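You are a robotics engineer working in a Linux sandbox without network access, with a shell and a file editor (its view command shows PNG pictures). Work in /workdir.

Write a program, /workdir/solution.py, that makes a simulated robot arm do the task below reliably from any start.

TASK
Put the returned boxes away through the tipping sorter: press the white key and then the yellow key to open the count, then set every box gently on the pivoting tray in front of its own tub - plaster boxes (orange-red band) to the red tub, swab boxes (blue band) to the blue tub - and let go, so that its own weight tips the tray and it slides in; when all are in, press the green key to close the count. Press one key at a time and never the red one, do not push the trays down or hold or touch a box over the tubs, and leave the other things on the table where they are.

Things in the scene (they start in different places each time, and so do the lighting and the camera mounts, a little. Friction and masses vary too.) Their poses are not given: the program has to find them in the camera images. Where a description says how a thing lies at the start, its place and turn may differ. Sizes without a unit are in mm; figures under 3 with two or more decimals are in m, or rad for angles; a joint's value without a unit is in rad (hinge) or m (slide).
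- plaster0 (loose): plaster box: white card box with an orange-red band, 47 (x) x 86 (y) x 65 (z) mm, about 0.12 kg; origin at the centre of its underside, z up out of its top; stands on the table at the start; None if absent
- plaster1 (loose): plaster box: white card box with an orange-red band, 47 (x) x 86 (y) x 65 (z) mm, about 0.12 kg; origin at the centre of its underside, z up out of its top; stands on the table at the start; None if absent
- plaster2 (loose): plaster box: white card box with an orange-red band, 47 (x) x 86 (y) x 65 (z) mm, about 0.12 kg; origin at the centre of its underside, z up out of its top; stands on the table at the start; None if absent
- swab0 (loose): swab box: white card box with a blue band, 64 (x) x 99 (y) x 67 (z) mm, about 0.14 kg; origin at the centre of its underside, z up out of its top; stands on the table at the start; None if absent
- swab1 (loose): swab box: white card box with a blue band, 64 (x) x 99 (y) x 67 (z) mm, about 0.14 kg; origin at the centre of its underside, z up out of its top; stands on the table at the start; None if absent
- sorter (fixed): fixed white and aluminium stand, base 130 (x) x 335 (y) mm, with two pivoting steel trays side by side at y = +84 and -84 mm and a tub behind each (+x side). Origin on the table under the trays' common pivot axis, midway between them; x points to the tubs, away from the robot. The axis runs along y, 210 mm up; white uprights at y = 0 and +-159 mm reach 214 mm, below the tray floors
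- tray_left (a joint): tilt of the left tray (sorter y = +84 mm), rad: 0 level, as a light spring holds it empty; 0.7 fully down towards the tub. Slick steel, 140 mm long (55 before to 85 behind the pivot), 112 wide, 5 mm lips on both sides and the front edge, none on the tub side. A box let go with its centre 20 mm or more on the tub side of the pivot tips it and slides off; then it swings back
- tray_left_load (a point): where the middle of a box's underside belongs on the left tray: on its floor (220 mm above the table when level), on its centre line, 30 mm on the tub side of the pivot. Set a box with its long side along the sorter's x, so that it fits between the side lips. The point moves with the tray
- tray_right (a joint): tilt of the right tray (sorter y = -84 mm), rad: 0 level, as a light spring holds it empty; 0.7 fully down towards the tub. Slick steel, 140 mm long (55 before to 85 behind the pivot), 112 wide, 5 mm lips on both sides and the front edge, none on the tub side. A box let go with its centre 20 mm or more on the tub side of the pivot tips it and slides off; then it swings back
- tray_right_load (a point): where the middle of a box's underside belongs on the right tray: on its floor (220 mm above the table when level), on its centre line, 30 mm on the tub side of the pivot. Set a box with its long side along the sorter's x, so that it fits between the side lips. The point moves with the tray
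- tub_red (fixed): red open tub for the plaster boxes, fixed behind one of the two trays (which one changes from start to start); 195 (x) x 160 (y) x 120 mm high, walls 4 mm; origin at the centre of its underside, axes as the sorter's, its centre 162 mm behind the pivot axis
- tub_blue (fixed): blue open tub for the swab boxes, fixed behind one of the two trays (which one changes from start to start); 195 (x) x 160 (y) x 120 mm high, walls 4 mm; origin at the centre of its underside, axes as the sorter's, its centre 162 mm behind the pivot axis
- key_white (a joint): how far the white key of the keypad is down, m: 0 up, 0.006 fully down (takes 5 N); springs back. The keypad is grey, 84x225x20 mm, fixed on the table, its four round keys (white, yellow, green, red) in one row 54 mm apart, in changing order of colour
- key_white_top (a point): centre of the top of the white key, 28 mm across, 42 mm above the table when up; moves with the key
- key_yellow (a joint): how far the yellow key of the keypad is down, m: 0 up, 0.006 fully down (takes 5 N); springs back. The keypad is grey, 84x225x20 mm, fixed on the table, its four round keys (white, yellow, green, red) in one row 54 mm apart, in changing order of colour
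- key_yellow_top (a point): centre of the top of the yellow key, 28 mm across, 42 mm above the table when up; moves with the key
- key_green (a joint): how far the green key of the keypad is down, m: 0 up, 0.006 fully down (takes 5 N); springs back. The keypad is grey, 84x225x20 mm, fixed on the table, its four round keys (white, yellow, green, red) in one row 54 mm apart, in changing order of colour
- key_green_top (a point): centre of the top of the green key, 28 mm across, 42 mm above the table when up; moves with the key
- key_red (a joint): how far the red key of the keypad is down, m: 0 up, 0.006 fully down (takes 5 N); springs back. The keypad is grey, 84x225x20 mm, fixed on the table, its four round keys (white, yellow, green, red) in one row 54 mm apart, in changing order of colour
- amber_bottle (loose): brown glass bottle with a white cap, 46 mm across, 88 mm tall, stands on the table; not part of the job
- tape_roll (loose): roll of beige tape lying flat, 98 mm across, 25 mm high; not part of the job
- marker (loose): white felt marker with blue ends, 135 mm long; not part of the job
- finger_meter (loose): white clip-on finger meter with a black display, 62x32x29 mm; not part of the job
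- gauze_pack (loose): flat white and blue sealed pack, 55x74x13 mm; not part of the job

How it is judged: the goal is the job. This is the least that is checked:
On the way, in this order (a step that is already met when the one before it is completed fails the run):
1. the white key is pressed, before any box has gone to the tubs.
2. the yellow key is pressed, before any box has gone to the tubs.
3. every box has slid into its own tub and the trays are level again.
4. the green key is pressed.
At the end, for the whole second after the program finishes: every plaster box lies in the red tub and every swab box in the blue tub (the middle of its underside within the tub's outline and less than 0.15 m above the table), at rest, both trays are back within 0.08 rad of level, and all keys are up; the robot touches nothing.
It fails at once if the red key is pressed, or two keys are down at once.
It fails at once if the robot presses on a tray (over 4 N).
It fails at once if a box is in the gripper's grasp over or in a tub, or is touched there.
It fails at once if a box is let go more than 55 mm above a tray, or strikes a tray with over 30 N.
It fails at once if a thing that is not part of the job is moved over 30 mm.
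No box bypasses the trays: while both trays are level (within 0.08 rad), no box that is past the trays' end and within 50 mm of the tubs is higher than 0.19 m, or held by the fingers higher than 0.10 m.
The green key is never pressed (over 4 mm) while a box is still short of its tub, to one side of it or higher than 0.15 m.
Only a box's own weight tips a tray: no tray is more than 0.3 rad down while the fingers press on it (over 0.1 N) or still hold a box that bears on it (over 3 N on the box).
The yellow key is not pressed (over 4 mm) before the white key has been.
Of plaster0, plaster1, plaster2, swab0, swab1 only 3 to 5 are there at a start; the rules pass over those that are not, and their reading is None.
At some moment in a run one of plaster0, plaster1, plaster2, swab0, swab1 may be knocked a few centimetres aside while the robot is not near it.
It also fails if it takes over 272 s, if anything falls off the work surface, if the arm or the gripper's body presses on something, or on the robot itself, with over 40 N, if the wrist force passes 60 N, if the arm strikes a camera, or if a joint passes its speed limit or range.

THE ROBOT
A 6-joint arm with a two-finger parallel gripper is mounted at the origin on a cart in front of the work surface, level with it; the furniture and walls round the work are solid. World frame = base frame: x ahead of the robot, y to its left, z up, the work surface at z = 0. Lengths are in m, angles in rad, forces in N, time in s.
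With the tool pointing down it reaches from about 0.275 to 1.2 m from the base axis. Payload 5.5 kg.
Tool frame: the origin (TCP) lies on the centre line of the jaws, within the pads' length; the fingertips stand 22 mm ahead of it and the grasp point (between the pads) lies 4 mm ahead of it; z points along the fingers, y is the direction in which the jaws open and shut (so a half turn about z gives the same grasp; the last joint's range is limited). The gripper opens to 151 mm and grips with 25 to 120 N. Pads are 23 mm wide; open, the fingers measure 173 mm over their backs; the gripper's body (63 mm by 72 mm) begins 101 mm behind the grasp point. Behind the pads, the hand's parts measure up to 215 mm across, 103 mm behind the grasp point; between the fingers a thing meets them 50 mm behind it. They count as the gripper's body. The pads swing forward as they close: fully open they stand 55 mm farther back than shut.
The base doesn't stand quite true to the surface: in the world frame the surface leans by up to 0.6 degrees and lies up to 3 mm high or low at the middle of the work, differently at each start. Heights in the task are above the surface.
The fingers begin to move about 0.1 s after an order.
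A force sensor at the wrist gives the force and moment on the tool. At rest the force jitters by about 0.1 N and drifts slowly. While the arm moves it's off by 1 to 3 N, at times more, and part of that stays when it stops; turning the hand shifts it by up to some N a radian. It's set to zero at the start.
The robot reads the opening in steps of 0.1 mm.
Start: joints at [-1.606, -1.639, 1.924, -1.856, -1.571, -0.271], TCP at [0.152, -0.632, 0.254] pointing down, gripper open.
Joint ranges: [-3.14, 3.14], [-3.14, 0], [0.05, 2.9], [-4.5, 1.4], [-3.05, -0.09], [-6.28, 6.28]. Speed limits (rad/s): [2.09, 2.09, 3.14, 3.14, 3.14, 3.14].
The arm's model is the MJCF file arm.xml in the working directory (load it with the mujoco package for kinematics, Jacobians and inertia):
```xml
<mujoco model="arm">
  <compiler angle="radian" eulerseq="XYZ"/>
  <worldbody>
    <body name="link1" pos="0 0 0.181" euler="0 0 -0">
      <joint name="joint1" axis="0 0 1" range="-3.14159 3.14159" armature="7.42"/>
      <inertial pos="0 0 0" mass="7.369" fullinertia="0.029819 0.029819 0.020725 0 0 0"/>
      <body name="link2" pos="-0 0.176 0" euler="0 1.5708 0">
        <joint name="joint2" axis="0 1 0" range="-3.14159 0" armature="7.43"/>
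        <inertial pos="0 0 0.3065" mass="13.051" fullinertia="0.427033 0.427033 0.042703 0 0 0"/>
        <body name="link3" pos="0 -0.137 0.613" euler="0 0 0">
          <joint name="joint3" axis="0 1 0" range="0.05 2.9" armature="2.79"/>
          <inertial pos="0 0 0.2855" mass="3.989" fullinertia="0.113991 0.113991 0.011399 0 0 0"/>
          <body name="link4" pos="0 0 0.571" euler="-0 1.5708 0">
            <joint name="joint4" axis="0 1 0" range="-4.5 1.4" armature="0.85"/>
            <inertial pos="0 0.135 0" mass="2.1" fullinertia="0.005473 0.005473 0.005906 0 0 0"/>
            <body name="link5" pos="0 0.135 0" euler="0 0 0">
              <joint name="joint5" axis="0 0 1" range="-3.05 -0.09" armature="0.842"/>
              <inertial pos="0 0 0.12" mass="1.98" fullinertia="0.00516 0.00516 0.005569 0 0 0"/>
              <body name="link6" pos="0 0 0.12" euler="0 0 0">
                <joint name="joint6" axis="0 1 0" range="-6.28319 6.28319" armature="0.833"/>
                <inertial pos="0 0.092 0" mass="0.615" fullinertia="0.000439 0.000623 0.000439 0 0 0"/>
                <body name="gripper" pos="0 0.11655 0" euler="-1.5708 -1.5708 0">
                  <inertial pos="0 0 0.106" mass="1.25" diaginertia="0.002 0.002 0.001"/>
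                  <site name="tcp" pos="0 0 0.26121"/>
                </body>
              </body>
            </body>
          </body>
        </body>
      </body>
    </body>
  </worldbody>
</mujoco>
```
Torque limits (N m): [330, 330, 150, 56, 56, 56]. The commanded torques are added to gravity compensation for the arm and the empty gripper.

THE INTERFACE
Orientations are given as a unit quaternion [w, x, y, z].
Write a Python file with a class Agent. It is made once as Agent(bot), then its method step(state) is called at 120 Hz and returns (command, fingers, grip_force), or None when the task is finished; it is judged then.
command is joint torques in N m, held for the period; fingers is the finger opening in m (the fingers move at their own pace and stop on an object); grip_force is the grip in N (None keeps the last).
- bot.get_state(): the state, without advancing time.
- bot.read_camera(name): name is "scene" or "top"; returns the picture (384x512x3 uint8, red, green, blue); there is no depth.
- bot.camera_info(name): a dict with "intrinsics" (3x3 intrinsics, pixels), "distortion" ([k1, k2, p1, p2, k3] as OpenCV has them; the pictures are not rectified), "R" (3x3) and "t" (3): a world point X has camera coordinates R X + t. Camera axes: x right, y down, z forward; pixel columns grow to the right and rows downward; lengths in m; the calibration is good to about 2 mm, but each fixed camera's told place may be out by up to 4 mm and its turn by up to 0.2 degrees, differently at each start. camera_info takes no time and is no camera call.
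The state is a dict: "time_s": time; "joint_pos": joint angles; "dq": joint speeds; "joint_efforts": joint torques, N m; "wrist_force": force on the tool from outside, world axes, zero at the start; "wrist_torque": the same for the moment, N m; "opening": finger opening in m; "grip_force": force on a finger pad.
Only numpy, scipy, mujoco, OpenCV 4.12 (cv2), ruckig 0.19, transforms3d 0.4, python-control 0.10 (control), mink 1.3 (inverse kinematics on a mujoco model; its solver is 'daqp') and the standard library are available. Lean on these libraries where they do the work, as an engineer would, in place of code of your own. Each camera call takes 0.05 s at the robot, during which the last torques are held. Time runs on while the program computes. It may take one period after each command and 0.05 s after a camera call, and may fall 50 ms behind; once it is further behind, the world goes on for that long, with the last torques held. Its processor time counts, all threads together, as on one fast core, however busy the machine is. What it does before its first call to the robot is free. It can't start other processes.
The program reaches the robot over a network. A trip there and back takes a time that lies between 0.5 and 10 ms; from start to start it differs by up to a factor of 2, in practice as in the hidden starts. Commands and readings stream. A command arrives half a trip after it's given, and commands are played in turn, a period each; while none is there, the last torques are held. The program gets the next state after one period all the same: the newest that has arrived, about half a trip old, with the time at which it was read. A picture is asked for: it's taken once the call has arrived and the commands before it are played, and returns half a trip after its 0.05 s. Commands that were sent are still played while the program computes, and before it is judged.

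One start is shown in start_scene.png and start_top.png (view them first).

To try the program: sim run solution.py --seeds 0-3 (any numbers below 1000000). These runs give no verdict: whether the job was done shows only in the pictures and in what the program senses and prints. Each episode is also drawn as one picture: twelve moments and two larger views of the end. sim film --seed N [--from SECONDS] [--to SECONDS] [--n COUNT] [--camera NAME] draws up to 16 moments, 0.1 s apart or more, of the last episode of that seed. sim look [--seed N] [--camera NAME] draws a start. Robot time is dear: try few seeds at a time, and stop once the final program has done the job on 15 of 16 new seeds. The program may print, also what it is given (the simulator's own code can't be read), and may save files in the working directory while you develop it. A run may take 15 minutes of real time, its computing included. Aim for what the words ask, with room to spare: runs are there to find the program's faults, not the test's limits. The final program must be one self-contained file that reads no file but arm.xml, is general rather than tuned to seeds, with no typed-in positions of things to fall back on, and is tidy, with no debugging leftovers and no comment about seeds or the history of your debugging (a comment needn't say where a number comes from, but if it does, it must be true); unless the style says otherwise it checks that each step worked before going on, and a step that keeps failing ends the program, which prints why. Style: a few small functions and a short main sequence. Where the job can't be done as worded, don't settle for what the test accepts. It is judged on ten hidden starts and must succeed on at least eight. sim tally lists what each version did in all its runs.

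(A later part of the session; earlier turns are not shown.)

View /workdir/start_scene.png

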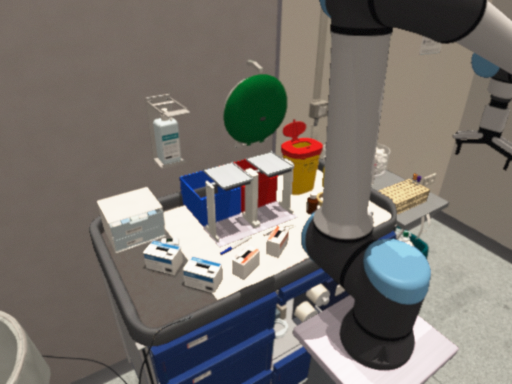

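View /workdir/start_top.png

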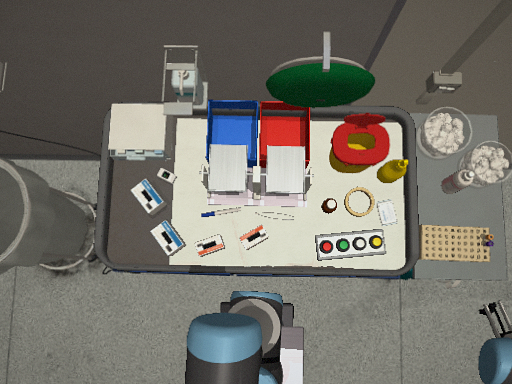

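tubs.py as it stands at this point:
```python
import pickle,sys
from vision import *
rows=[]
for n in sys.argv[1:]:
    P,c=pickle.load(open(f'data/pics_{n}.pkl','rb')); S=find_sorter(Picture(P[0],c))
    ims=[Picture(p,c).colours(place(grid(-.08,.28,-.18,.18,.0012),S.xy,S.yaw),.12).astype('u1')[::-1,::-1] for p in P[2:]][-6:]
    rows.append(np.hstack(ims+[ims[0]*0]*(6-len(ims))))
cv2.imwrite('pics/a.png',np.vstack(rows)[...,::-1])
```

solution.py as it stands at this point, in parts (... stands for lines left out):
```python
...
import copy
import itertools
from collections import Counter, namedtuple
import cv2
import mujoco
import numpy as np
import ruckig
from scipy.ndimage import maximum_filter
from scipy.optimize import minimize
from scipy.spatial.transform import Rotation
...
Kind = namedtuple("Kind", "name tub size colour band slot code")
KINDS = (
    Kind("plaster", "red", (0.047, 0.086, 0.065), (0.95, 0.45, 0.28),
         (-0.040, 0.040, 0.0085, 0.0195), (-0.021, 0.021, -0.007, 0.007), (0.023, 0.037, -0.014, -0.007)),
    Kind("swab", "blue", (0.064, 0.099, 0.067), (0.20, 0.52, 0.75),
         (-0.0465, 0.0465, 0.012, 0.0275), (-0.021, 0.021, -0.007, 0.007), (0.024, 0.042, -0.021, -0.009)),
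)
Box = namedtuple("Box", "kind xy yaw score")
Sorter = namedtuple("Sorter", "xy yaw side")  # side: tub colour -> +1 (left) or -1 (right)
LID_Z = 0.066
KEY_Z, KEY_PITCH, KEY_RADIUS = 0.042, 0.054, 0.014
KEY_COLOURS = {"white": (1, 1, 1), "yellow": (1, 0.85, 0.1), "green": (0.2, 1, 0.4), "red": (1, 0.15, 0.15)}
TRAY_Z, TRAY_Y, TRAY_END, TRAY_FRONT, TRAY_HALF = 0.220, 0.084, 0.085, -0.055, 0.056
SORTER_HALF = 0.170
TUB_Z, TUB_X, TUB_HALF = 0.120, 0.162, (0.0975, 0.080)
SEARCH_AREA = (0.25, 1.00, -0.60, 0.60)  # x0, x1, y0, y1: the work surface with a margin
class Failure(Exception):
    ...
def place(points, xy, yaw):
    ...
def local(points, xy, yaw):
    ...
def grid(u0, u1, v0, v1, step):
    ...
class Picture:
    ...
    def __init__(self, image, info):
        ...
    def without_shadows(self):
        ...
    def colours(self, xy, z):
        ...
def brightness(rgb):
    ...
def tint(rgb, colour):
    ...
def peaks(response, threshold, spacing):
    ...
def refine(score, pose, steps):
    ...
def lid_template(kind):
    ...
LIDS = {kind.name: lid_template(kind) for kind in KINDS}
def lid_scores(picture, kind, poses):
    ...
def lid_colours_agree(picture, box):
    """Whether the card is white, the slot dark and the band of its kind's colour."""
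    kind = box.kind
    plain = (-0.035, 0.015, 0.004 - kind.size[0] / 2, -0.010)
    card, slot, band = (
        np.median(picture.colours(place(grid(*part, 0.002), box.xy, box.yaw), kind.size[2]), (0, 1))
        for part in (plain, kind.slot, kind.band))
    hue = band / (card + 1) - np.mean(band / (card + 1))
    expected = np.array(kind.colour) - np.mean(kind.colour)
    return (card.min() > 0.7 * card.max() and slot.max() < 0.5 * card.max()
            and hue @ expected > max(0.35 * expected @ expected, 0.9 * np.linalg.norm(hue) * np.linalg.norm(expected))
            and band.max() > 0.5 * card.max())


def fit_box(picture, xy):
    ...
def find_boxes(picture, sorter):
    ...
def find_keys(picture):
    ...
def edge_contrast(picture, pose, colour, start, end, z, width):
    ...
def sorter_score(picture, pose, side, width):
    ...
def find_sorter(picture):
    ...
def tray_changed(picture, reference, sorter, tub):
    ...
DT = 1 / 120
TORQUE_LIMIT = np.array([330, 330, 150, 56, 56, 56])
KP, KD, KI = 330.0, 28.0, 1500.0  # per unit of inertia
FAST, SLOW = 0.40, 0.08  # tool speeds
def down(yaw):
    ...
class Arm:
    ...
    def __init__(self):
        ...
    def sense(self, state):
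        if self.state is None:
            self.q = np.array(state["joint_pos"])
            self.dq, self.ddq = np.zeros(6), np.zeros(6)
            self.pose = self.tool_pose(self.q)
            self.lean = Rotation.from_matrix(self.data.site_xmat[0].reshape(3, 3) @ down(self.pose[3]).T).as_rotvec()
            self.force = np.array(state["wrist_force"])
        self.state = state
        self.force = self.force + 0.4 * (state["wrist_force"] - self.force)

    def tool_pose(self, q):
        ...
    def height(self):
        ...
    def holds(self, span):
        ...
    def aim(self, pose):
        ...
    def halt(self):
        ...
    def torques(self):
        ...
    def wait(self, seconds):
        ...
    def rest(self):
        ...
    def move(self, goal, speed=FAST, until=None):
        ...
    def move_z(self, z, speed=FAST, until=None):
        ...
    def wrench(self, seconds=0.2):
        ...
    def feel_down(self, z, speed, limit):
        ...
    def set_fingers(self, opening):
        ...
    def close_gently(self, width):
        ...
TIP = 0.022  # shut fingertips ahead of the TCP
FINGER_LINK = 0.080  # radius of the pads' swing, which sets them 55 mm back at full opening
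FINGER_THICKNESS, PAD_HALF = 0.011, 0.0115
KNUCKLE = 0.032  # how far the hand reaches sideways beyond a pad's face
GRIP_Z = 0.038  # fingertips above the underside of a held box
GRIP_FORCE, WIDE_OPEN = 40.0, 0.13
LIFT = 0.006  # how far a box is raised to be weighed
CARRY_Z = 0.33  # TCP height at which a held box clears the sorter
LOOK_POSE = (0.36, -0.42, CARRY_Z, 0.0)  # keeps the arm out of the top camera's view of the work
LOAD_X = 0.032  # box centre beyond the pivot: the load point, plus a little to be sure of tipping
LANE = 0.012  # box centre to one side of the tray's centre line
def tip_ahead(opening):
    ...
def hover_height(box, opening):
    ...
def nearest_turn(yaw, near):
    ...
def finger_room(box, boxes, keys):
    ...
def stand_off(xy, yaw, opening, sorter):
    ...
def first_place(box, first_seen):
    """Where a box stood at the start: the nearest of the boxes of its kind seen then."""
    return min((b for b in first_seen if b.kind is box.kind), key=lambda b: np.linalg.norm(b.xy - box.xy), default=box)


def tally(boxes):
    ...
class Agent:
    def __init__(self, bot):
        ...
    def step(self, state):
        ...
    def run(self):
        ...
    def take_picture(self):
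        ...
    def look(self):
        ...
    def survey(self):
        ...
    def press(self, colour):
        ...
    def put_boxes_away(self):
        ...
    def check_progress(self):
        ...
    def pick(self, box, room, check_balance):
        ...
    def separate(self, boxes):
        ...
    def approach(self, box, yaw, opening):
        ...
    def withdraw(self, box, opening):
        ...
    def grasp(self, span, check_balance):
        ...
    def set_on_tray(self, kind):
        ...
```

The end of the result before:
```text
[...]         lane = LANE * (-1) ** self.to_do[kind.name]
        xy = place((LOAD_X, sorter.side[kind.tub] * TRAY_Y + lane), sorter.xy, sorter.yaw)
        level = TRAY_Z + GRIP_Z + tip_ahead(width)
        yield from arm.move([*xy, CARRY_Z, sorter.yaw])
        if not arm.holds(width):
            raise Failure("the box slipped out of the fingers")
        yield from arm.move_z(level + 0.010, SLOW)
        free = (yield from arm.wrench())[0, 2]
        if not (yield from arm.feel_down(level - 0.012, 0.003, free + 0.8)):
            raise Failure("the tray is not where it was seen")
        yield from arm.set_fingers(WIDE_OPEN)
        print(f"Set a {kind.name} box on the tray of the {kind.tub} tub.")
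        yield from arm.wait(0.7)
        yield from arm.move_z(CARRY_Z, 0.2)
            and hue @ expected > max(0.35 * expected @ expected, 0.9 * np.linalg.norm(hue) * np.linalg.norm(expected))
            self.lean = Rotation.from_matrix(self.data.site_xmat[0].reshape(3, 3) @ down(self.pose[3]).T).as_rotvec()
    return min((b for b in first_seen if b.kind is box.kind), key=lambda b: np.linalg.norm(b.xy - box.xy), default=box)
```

```bash
cd /workdir; python - <<'E'
s=open('solution.py').read()
s=s.replace("""    return (card.min() > 0.7 * card.max() and slot.max() < 0.5 * card.max()
            and hue @ expected > max(0.35 * expected @ expected, 0.9 * np.linalg.norm(hue) * np.linalg.norm(expected))
            and band.max() > 0.5 * card.max())
""","""    strength = hue @ expected / np.linalg.norm(expected)
    coloured = strength > max(0.35 * np.linalg.norm(expected), 0.9 * np.linalg.norm(hue))
    return coloured and card.min() > 0.7 * card.max() and slot.max() < 0.5 * card.max() < band.max()
""")
s=s.replace("""            self.lean = Rotation.from_matrix(self.data.site_xmat[0].reshape(3, 3) @ down(self.pose[3]).T).as_rotvec()
""","""            turn = self.data.site_xmat[0].reshape(3, 3)
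            self.lean = Rotation.from_matrix(turn @ down(self.pose[3]).T).as_rotvec()
""")
s=s.replace("""    return min((b for b in first_seen if b.kind is box.kind), key=lambda b: np.linalg.norm(b.xy - box.xy), default=box)
""","""    alike = [b for b in first_seen if b.kind is box.kind]
    return min(alike, key=lambda b: np.linalg.norm(b.xy - box.xy), default=box)
""")
open('solution.py','w').write(s)
import numpy as np, ruckig
r=np.random.default_rng(0); bad=0; worst=0
for i in range(100000):
    a=r.uniform(-.6,.6,4); d=r.normal(size=4)*10.**r.choice([-17,-16,-15,-13,-10,-7,-4,-2,-1,-.5],4)*(r.random(4)>.2)
    p,l=ruckig.InputParameter(4),ruckig.Trajectory(4); p.current_position,p.target_position=list(a),list(a+d)
    p.max_velocity=[r.choice([.003,.008,.025,.08,.4])]*3+[1.2]; p.max_acceleration=[.9]*3+[3.]; p.max_jerk=[5.]*3+[15.]; p.synchronization=ruckig.Synchronization.Phase
    try:
        ruckig.Ruckig(4).calculate(p,l); worst=max(worst,np.abs(l.at_time(l.duration)[0]-a-d).max())
    except Exception as e: bad+=1
print('planner errors',bad,worst)
E
sim run solution.py --seeds 200-207
```

```text
planner errors 0 6.207082545448405e-12
seed 200: ran (111.43 s, 0.81 s of it while the program computed)
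  peaks (forces smoothed over 0.04 s; joint_speed as a share of its limit): {'wrist_N': 10.52, 'joint_speed': 0.64}
  printed:
    Boxes on the table: {'plaster': 2, 'swab': 2}
    Pressed the white key (6.1 mm).
    Pressed the yellow key (6.0 mm).
    Set a plaster box on the tray of the red tub.
    Set a plaster box on the tray of the red tub.
    Set a swab box on the tray of the blue tub.
    Set a swab box on the tray of the blue tub.
    Pressed the green key (6.0 mm).
    Done: all boxes are put away and the count is closed.
seed 201: ran (135.07 s, 0.8 s of it while the program computed)
  peaks (forces smoothed over 0.04 s; joint_speed as a share of its limit): {'wrist_N': 10.81, 'joint_speed': 0.53}
  printed:
    Boxes on the table: {'swab': 2, 'plaster': 3}
    Pressed the white key (6.0 mm).
    Pressed the yellow key (6.0 mm).
    Set a swab box on the tray of the blue tub.
    Set a plaster box on the tray of the red tub.
    Set a plaster box on the tray of the red tub.
    Set a plaster box on the tray of the red tub.
    Set a swab box on the tray of the blue tub.
    Pressed the green key (6.1 mm).
    Done: all boxes are put away and the count is closed.
seed 202: ran (93.31 s, 0.44 s of it while the program computed)
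  peaks (forces smoothed over 0.04 s; joint_speed as a share of its limit): {'wrist_N': 11.61, 'joint_speed': 0.5}
  printed:
    Boxes on the table: {'plaster': 2, 'swab': 1}
    Pressed the white key (5.9 mm).
    Pressed the yellow key (6.0 mm).
    Set a plaster box on the tray of the red tub.
    Set a plaster box on the tray of the red tub.
    Set a swab box on the tray of the blue tub.
    Pressed the green key (6.0 mm).
    Done: all boxes are put away and the count is closed.
seed 203: ran (108.92 s, 1.2 s of it while the program computed)
  peaks (forces smoothed over 0.04 s; joint_speed as a share of its limit): {'wrist_N': 11.14, 'joint_speed': 0.51}
  printed:
    Boxes on the table: {'plaster': 2, 'swab': 2}
    Pressed the white key (6.0 mm).
    Pressed the yellow key (6.0 mm).
    Set a plaster box on the tray of the red tub.
    Set a swab box on the tray of the blue tub.
    Set a swab box on the tray of the blue tub.
    Set a plaster box on the tray of the red tub.
    Pressed the green key (6.0 mm).
    Done: all boxes are put away and the count is closed.
seed 204: ran (135.78 s, 0.4 s of it while the program computed)
  peaks (forces smoothed over 0.04 s; joint_speed as a share of its limit): {'wrist_N': 10.94, 'joint_speed': 0.65}
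  printed:
    Boxes on the table: {'plaster': 3, 'swab': 2}
    Pressed the white key (6.1 mm).
    Pressed the yellow key (6.0 mm).
    Set a swab box on the tray of the blue tub.
    Set a plaster box on the tray of the red tub.
    Set a plaster box on the tray of the red tub.
    Set a plaster box on the tray of the red tub.
    Set a swab box on the tray of the blue tub.
    Pressed the green key (6.1 mm).
    Done: all boxes are put away and the count is closed.
seed 205: ran (111.37 s, 0.81 s of it while the program computed)
  peaks (forces smoothed over 0.04 s; joint_speed as a share of its limit): {'wrist_N': 11.11, 'joint_speed': 0.58}
  printed:
    Boxes on the table: {'plaster': 3, 'swab': 1}
    Pressed the white key (6.0 mm).
    Pressed the yellow key (6.0 mm).
    Set a plaster box on the tray of the red tub.
    Set a plaster box on the tray of the red tub.
    Set a plaster box on the tray of the red tub.
    Set a swab box on the tray of the blue tub.
    Pressed the green key (6.0 mm).
    Done: all boxes are put away and the count is closed.
seed 206: ran (111.22 s, 1.06 s of it while the program computed)
  peaks (forces smoothed over 0.04 s; joint_speed as a share of its limit): {'wrist_N': 11.33, 'joint_speed': 0.64}
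  printed:
    Boxes on the table: {'plaster': 2, 'swab': 2}
    Pressed the white key (6.0 mm).
    Pressed the yellow key (6.0 mm).
    Set a plaster box on the tray of the red tub.
    Set a plaster box on the tray of the red tub.
    Set a swab box on the tray of the blue tub.
    Set a swab box on the tray of the blue tub.
    Pressed the green key (6.1 mm).
    Done: all boxes are put away and the count is closed.
seed 207: ran (89.92 s, 0.69 s of it while the program computed)
  peaks (forces smoothed over 0.04 s; joint_speed as a share of its limit): {'wrist_N': 10.78, 'joint_speed': 0.6}
  printed:
    Boxes on the table: {'plaster': 2, 'swab': 1}
    Pressed the white key (6.1 mm).
    Pressed the yellow key (6.0 mm).
    Set a plaster box on the tray of the red tub.
    Set a swab box on the tray of the blue tub.
    Set a plaster box on the tray of the red tub.
    Pressed the green key (6.0 mm).
    Done: all boxes are put away and the count is closed.
seed 200 drawn, picture: /workdir/pics/film_60_200.png
seed 201 drawn, picture: /workdir/pics/film_60_201.png
seed 202 drawn, picture: /workdir/pics/film_60_202.png
seed 203 drawn, picture: /workdir/pics/film_60_203.png
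seed 204 drawn, picture: /workdir/pics/film_60_204.png
seed 205 drawn, picture: /workdir/pics/film_60_205.png
seed 206 drawn, picture: /workdir/pics/film_60_206.png
seed 207 drawn, picture: /workdir/pics/film_60_207.png
8 run
```

```bash
cd /workdir; cat > ends.py <<'E'
import cv2,sys,glob,numpy as np
T=[]
for s in sys.argv[1:]:
    im=cv2.imread(sorted(glob.glob(f'pics/film_*_{s}.png'))[-1])
    t=np.hstack([im[775:1015,110:480],im[815:1055,700:930]]); t=cv2.resize(t,None,fx=1.6,fy=1.6,interpolation=cv2.INTER_CUBIC); cv2.putText(t,s,(5,20),0,.7,(0,255,255),2); T.append(t)
cv2.imwrite('pics/a.png',np.vstack([np.hstack(T[i:i+2]) for i in range(0,len(T),2)]))
E
python ends.py 200 201 202 203 204 205 206 207
```

View /workdir/pics/a.png

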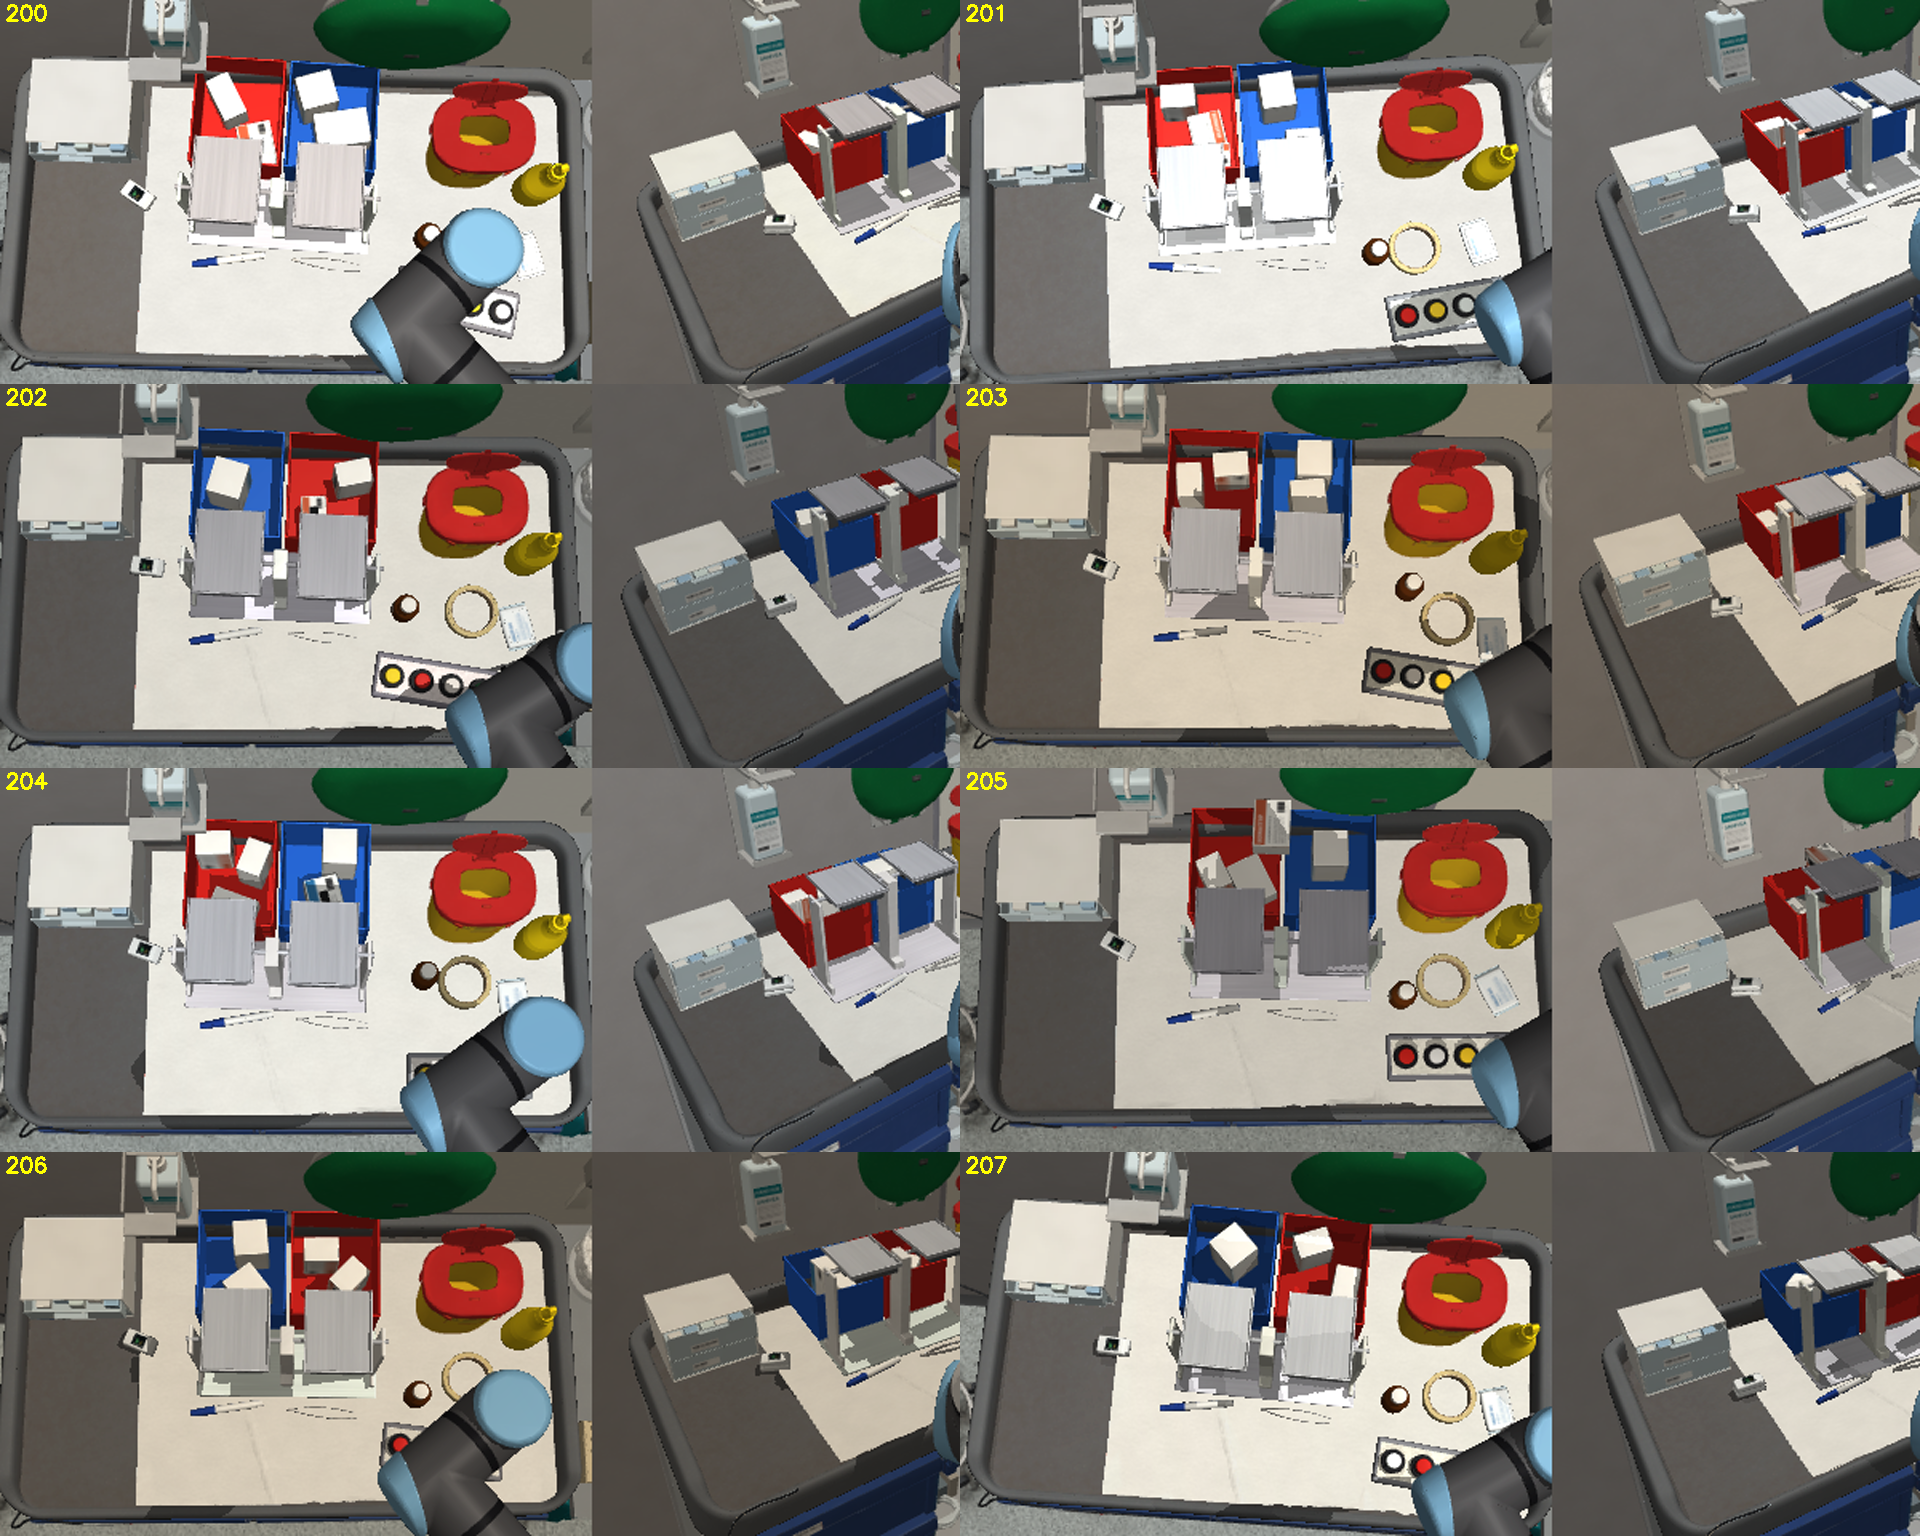

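```bash
cd /workdir; sim film --seed 205 --from 72 --to 81 --n 16; sim film --seed 205 --from 38 --to 82 --n 16 --camera top; ls -t pics | head -2
```

```text
picture: /workdir/pics/part_3_205.png
picture: /workdir/pics/part_4_205.png
part_4_205.png
part_3_205.png
```

View /workdir/pics/part_3_205.png

View /workdir/pics/part_4_205.png

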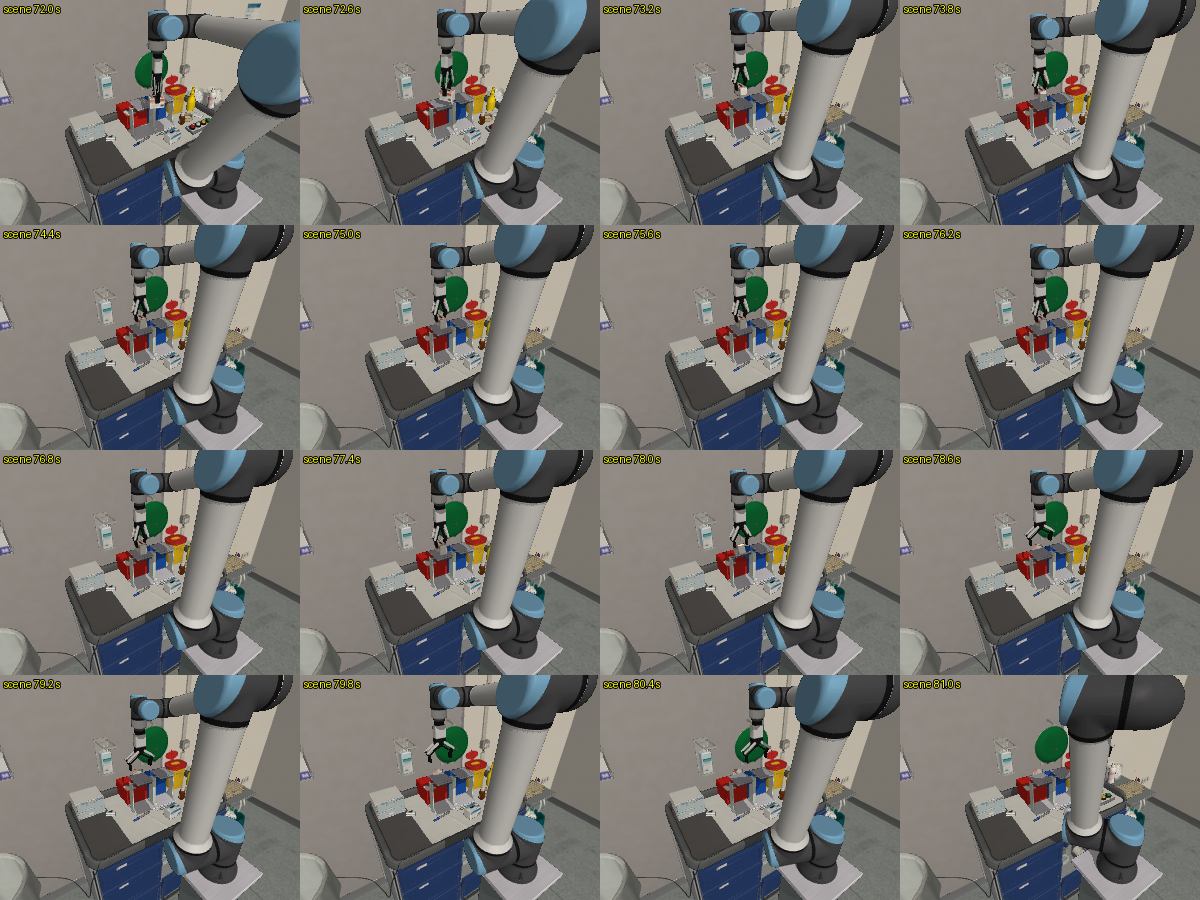

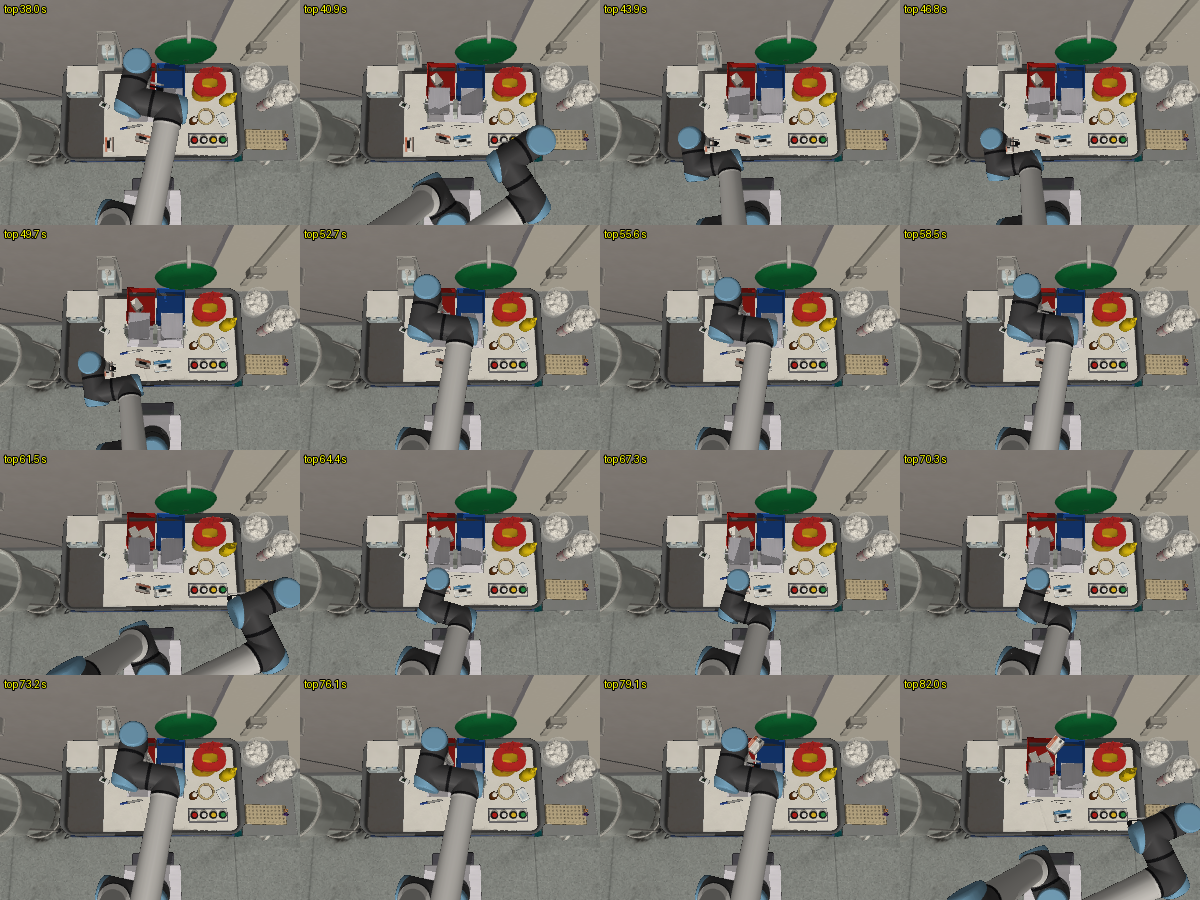

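```bash
cd /workdir; cat > rep3.py <<'E'
import mujoco,numpy as np,sys
from multiprocessing import Pool
def build(r,size,m0,n):
    w,l,h=size; mu=r.uniform(.3,.9); mt=r.uniform(.08,.25)
    V=' '.join(f'{a*l/2} {b*w/2} {c*h}' for a in(-1,1) for b in(-1,1) for c in (0,1))
    boxes=''.join(f'<body pos="{1+i*.3} 0 0"><freejoint/><inertial pos="{r.normal(0,.001)} {r.normal(0,.002)} {h*r.uniform(.42,.5)}" mass="{(mm:=m0*r.uniform(.75,1.3))}" diaginertia="{mm*(w*w+h*h)/12} {mm*(l*l+h*h)/12} {mm*(w*w+l*l)/12}"/><geom type="box" size="{l/2} {w/2} {h/2}" pos="0 0 {h/2}"/></body>' for i in range(n))
    I=r.uniform(.5e-4,4e-4)
    return mujoco.MjModel.from_xml_string(f'''<mujoco><compiler angle="radian"/><option timestep="0.002" cone="elliptic" impratio="{r.choice([1,10])}" integrator="implicitfast"/><default><geom solref="{r.uniform(.004,.008)} {r.uniform(.6,1)}" friction="{mu}"/></default><worldbody><geom type="plane" size="3 3 .1"/>
<body pos="0 0 .21"><joint axis="0 1 0" range="0 .7" stiffness="{r.uniform(.006,.012)}" springref="{-r.uniform(.3,.8)}" damping="{r.uniform(.001,.005)}"/><inertial pos="0 0 0" mass=".1" diaginertia="{I} {I} {I}"/>
<geom type="box" size=".07 .056 .002" pos=".015 0 .008" priority="1" friction="{mt}"/>
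<geom type="box" size=".07 .001 .0025" pos=".015 .055 .0125" priority="1" friction="{mt}"/><geom type="box" size=".07 .001 .0025" pos=".015 -.055 .0125" priority="1" friction="{mt}"/></body>
<body pos=".162 0 0"><geom type="box" size=".0975 .08 .002" pos="0 0 .002"/><geom type="box" size=".002 .08 .06" pos=".0955 0 .06"/><geom type="box" size=".002 .08 .06" pos="-.0955 0 .06"/><geom type="box" size=".0975 .002 .06" pos="0 .078 .06"/><geom type="box" size=".0975 .002 .06" pos="0 -.078 .06"/></body>{boxes}</worldbody></mujoco>''')
def occupied(m,d,lane,w,x1):
    g=np.zeros(1,'i4'); n=0; cam=np.array([-.27,0,1.56])
    for x in np.linspace(.13,x1,7):
        for y in np.linspace(lane-w/2,lane+w/2,7):
            p=np.array([x,y,.065]); v=p-cam; v/=np.linalg.norm(v)
            mujoco.mj_ray(m,d,p-v*.13,v,None,1,-1,g); n+=m.geom_bodyid[g[0]]>=3
    return n
def trial(a):
    seed,kind,pol,L,X=a; r=np.random.default_rng(seed)
    size,m0,n={'p':((.047,.086,.065),.12,3),'s':((.064,.099,.067),.14,2)}[kind]
    m=build(r,size,m0,n); d=mujoco.MjData(m); e=r.normal(0,.002,2); L=L/1e3
    for i in range(n):
        y=L*(-1)**i
        if pol and i: y=min((y,-y),key=lambda y:occupied(m,d,y,size[0],pol))
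        yaw=r.normal(0,.015); q=d.qpos[1+7*i:8+7*i]
        q[:]=[X[i]/1e3+e[0]+r.normal(0,.002),y+e[1],.2202,np.cos(yaw/2),0,0,np.sin(yaw/2)]; d.qvel[1+6*i:7+6*i]=0
        mujoco.mj_step(m,d,1200)
        if i==0: first=(d.xipos[3,0],d.xmat[3][8],abs(d.xipos[3,1]-y))
    P=d.xpos[3:]; ok=(abs(P[:,0]-.162)<.0975).all() and (abs(P[:,1])<.08).all() and (P[:,2]<.15).all() and d.qpos[0]<.08
    return ok,d.xipos[3:,2].max(),*first
if __name__=='__main__':
  with Pool(4) as p:
    for c in eval(sys.argv[1]):
        R=np.array(p.map(trial,[(s,*c) for s in range(800)]),float)
        print(c,'fail %.3f com>.075 %.2f >.11 %.3f >.135 %.3f| first: x %.3f sd %.3f upright %.2f dy %.3f'%(1-R[:,0].mean(),(R[:,1]>.075).mean(),(R[:,1]>.11).mean(),(R[:,1]>.135).mean(),np.median(R[:,2]),R[:,2].std(),(R[:,3]>.9).mean(),R[:,4].mean()),flush=True)
E
time python rep3.py "[('p',0,0,[32]*3),('p',0,12,[32]*3),('p',0,21,[32]*3),('p',.18,21,[32]*3),('p',.22,21,[32]*3),('p',.2,24,[32]*3),('p',.2,21,[26,32,42]),('p',.2,21,[42]*3),('p',.2,21,[42,42,26]),('s',0,0,[32]*2),('s',0,12,[32]*2),('s',.2,13,[32]*2),('s',.2,13,[26,42]),('s',.2,13,[42,42])]"
```

```text
('p', 0, 0, [32, 32, 32]) fail 0.016 com>.075 0.86 >.11 0.163 >.135 0.016| first: x 0.216 sd 0.008 upright 0.00 dy 0.005
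('p', 0, 12, [32, 32, 32]) fail 0.001 com>.075 0.47 >.11 0.094 >.135 0.005| first: x 0.216 sd 0.008 upright 0.00 dy 0.005
('p', 0, 21, [32, 32, 32]) fail 0.002 com>.075 0.17 >.11 0.033 >.135 0.004| first: x 0.216 sd 0.008 upright 0.00 dy 0.005
('p', 0.18, 21, [32, 32, 32]) fail 0.000 com>.075 0.15 >.11 0.041 >.135 0.001| first: x 0.216 sd 0.008 upright 0.00 dy 0.005
('p', 0.22, 21, [32, 32, 32]) fail 0.001 com>.075 0.43 >.11 0.242 >.135 0.005| first: x 0.216 sd 0.008 upright 0.00 dy 0.005
('p', 0.2, 24, [32, 32, 32]) fail 0.000 com>.075 0.11 >.11 0.031 >.135 0.000| first: x 0.216 sd 0.009 upright 0.00 dy 0.005
('p', 0.2, 21, [26, 32, 42]) fail 0.001 com>.075 0.27 >.11 0.109 >.135 0.004| first: x 0.216 sd 0.010 upright 0.00 dy 0.006
('p', 0.2, 21, [42, 42, 42]) fail 0.006 com>.075 0.24 >.11 0.111 >.135 0.005| first: x 0.216 sd 0.009 upright 0.00 dy 0.005
('p', 0.2, 21, [42, 42, 26]) fail 0.006 com>.075 0.23 >.11 0.104 >.135 0.006| first: x 0.216 sd 0.009 upright 0.00 dy 0.005
('s', 0, 0, [32, 32]) fail 0.012 com>.075 0.11 >.11 0.099 >.135 0.014| first: x 0.215 sd 0.010 upright 0.01 dy 0.005
('s', 0, 12, [32, 32]) fail 0.002 com>.075 0.10 >.11 0.085 >.135 0.010| first: x 0.215 sd 0.010 upright 0.01 dy 0.005
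('s', 0.2, 13, [32, 32]) fail 0.002 com>.075 0.11 >.11 0.087 >.135 0.007| first: x 0.215 sd 0.010 upright 0.01 dy 0.005
('s', 0.2, 13, [26, 42]) fail 0.002 com>.075 0.14 >.11 0.129 >.135 0.018| first: x 0.214 sd 0.011 upright 0.01 dy 0.005
('s', 0.2, 13, [42, 42]) fail 0.005 com>.075 0.10 >.11 0.085 >.135 0.013| first: x 0.215 sd 0.010 upright 0.01 dy 0.004
WARNING: Linesearch objective is not convex


real	2m31.343s
user	9m57.272s
sys	0m0.911s
```

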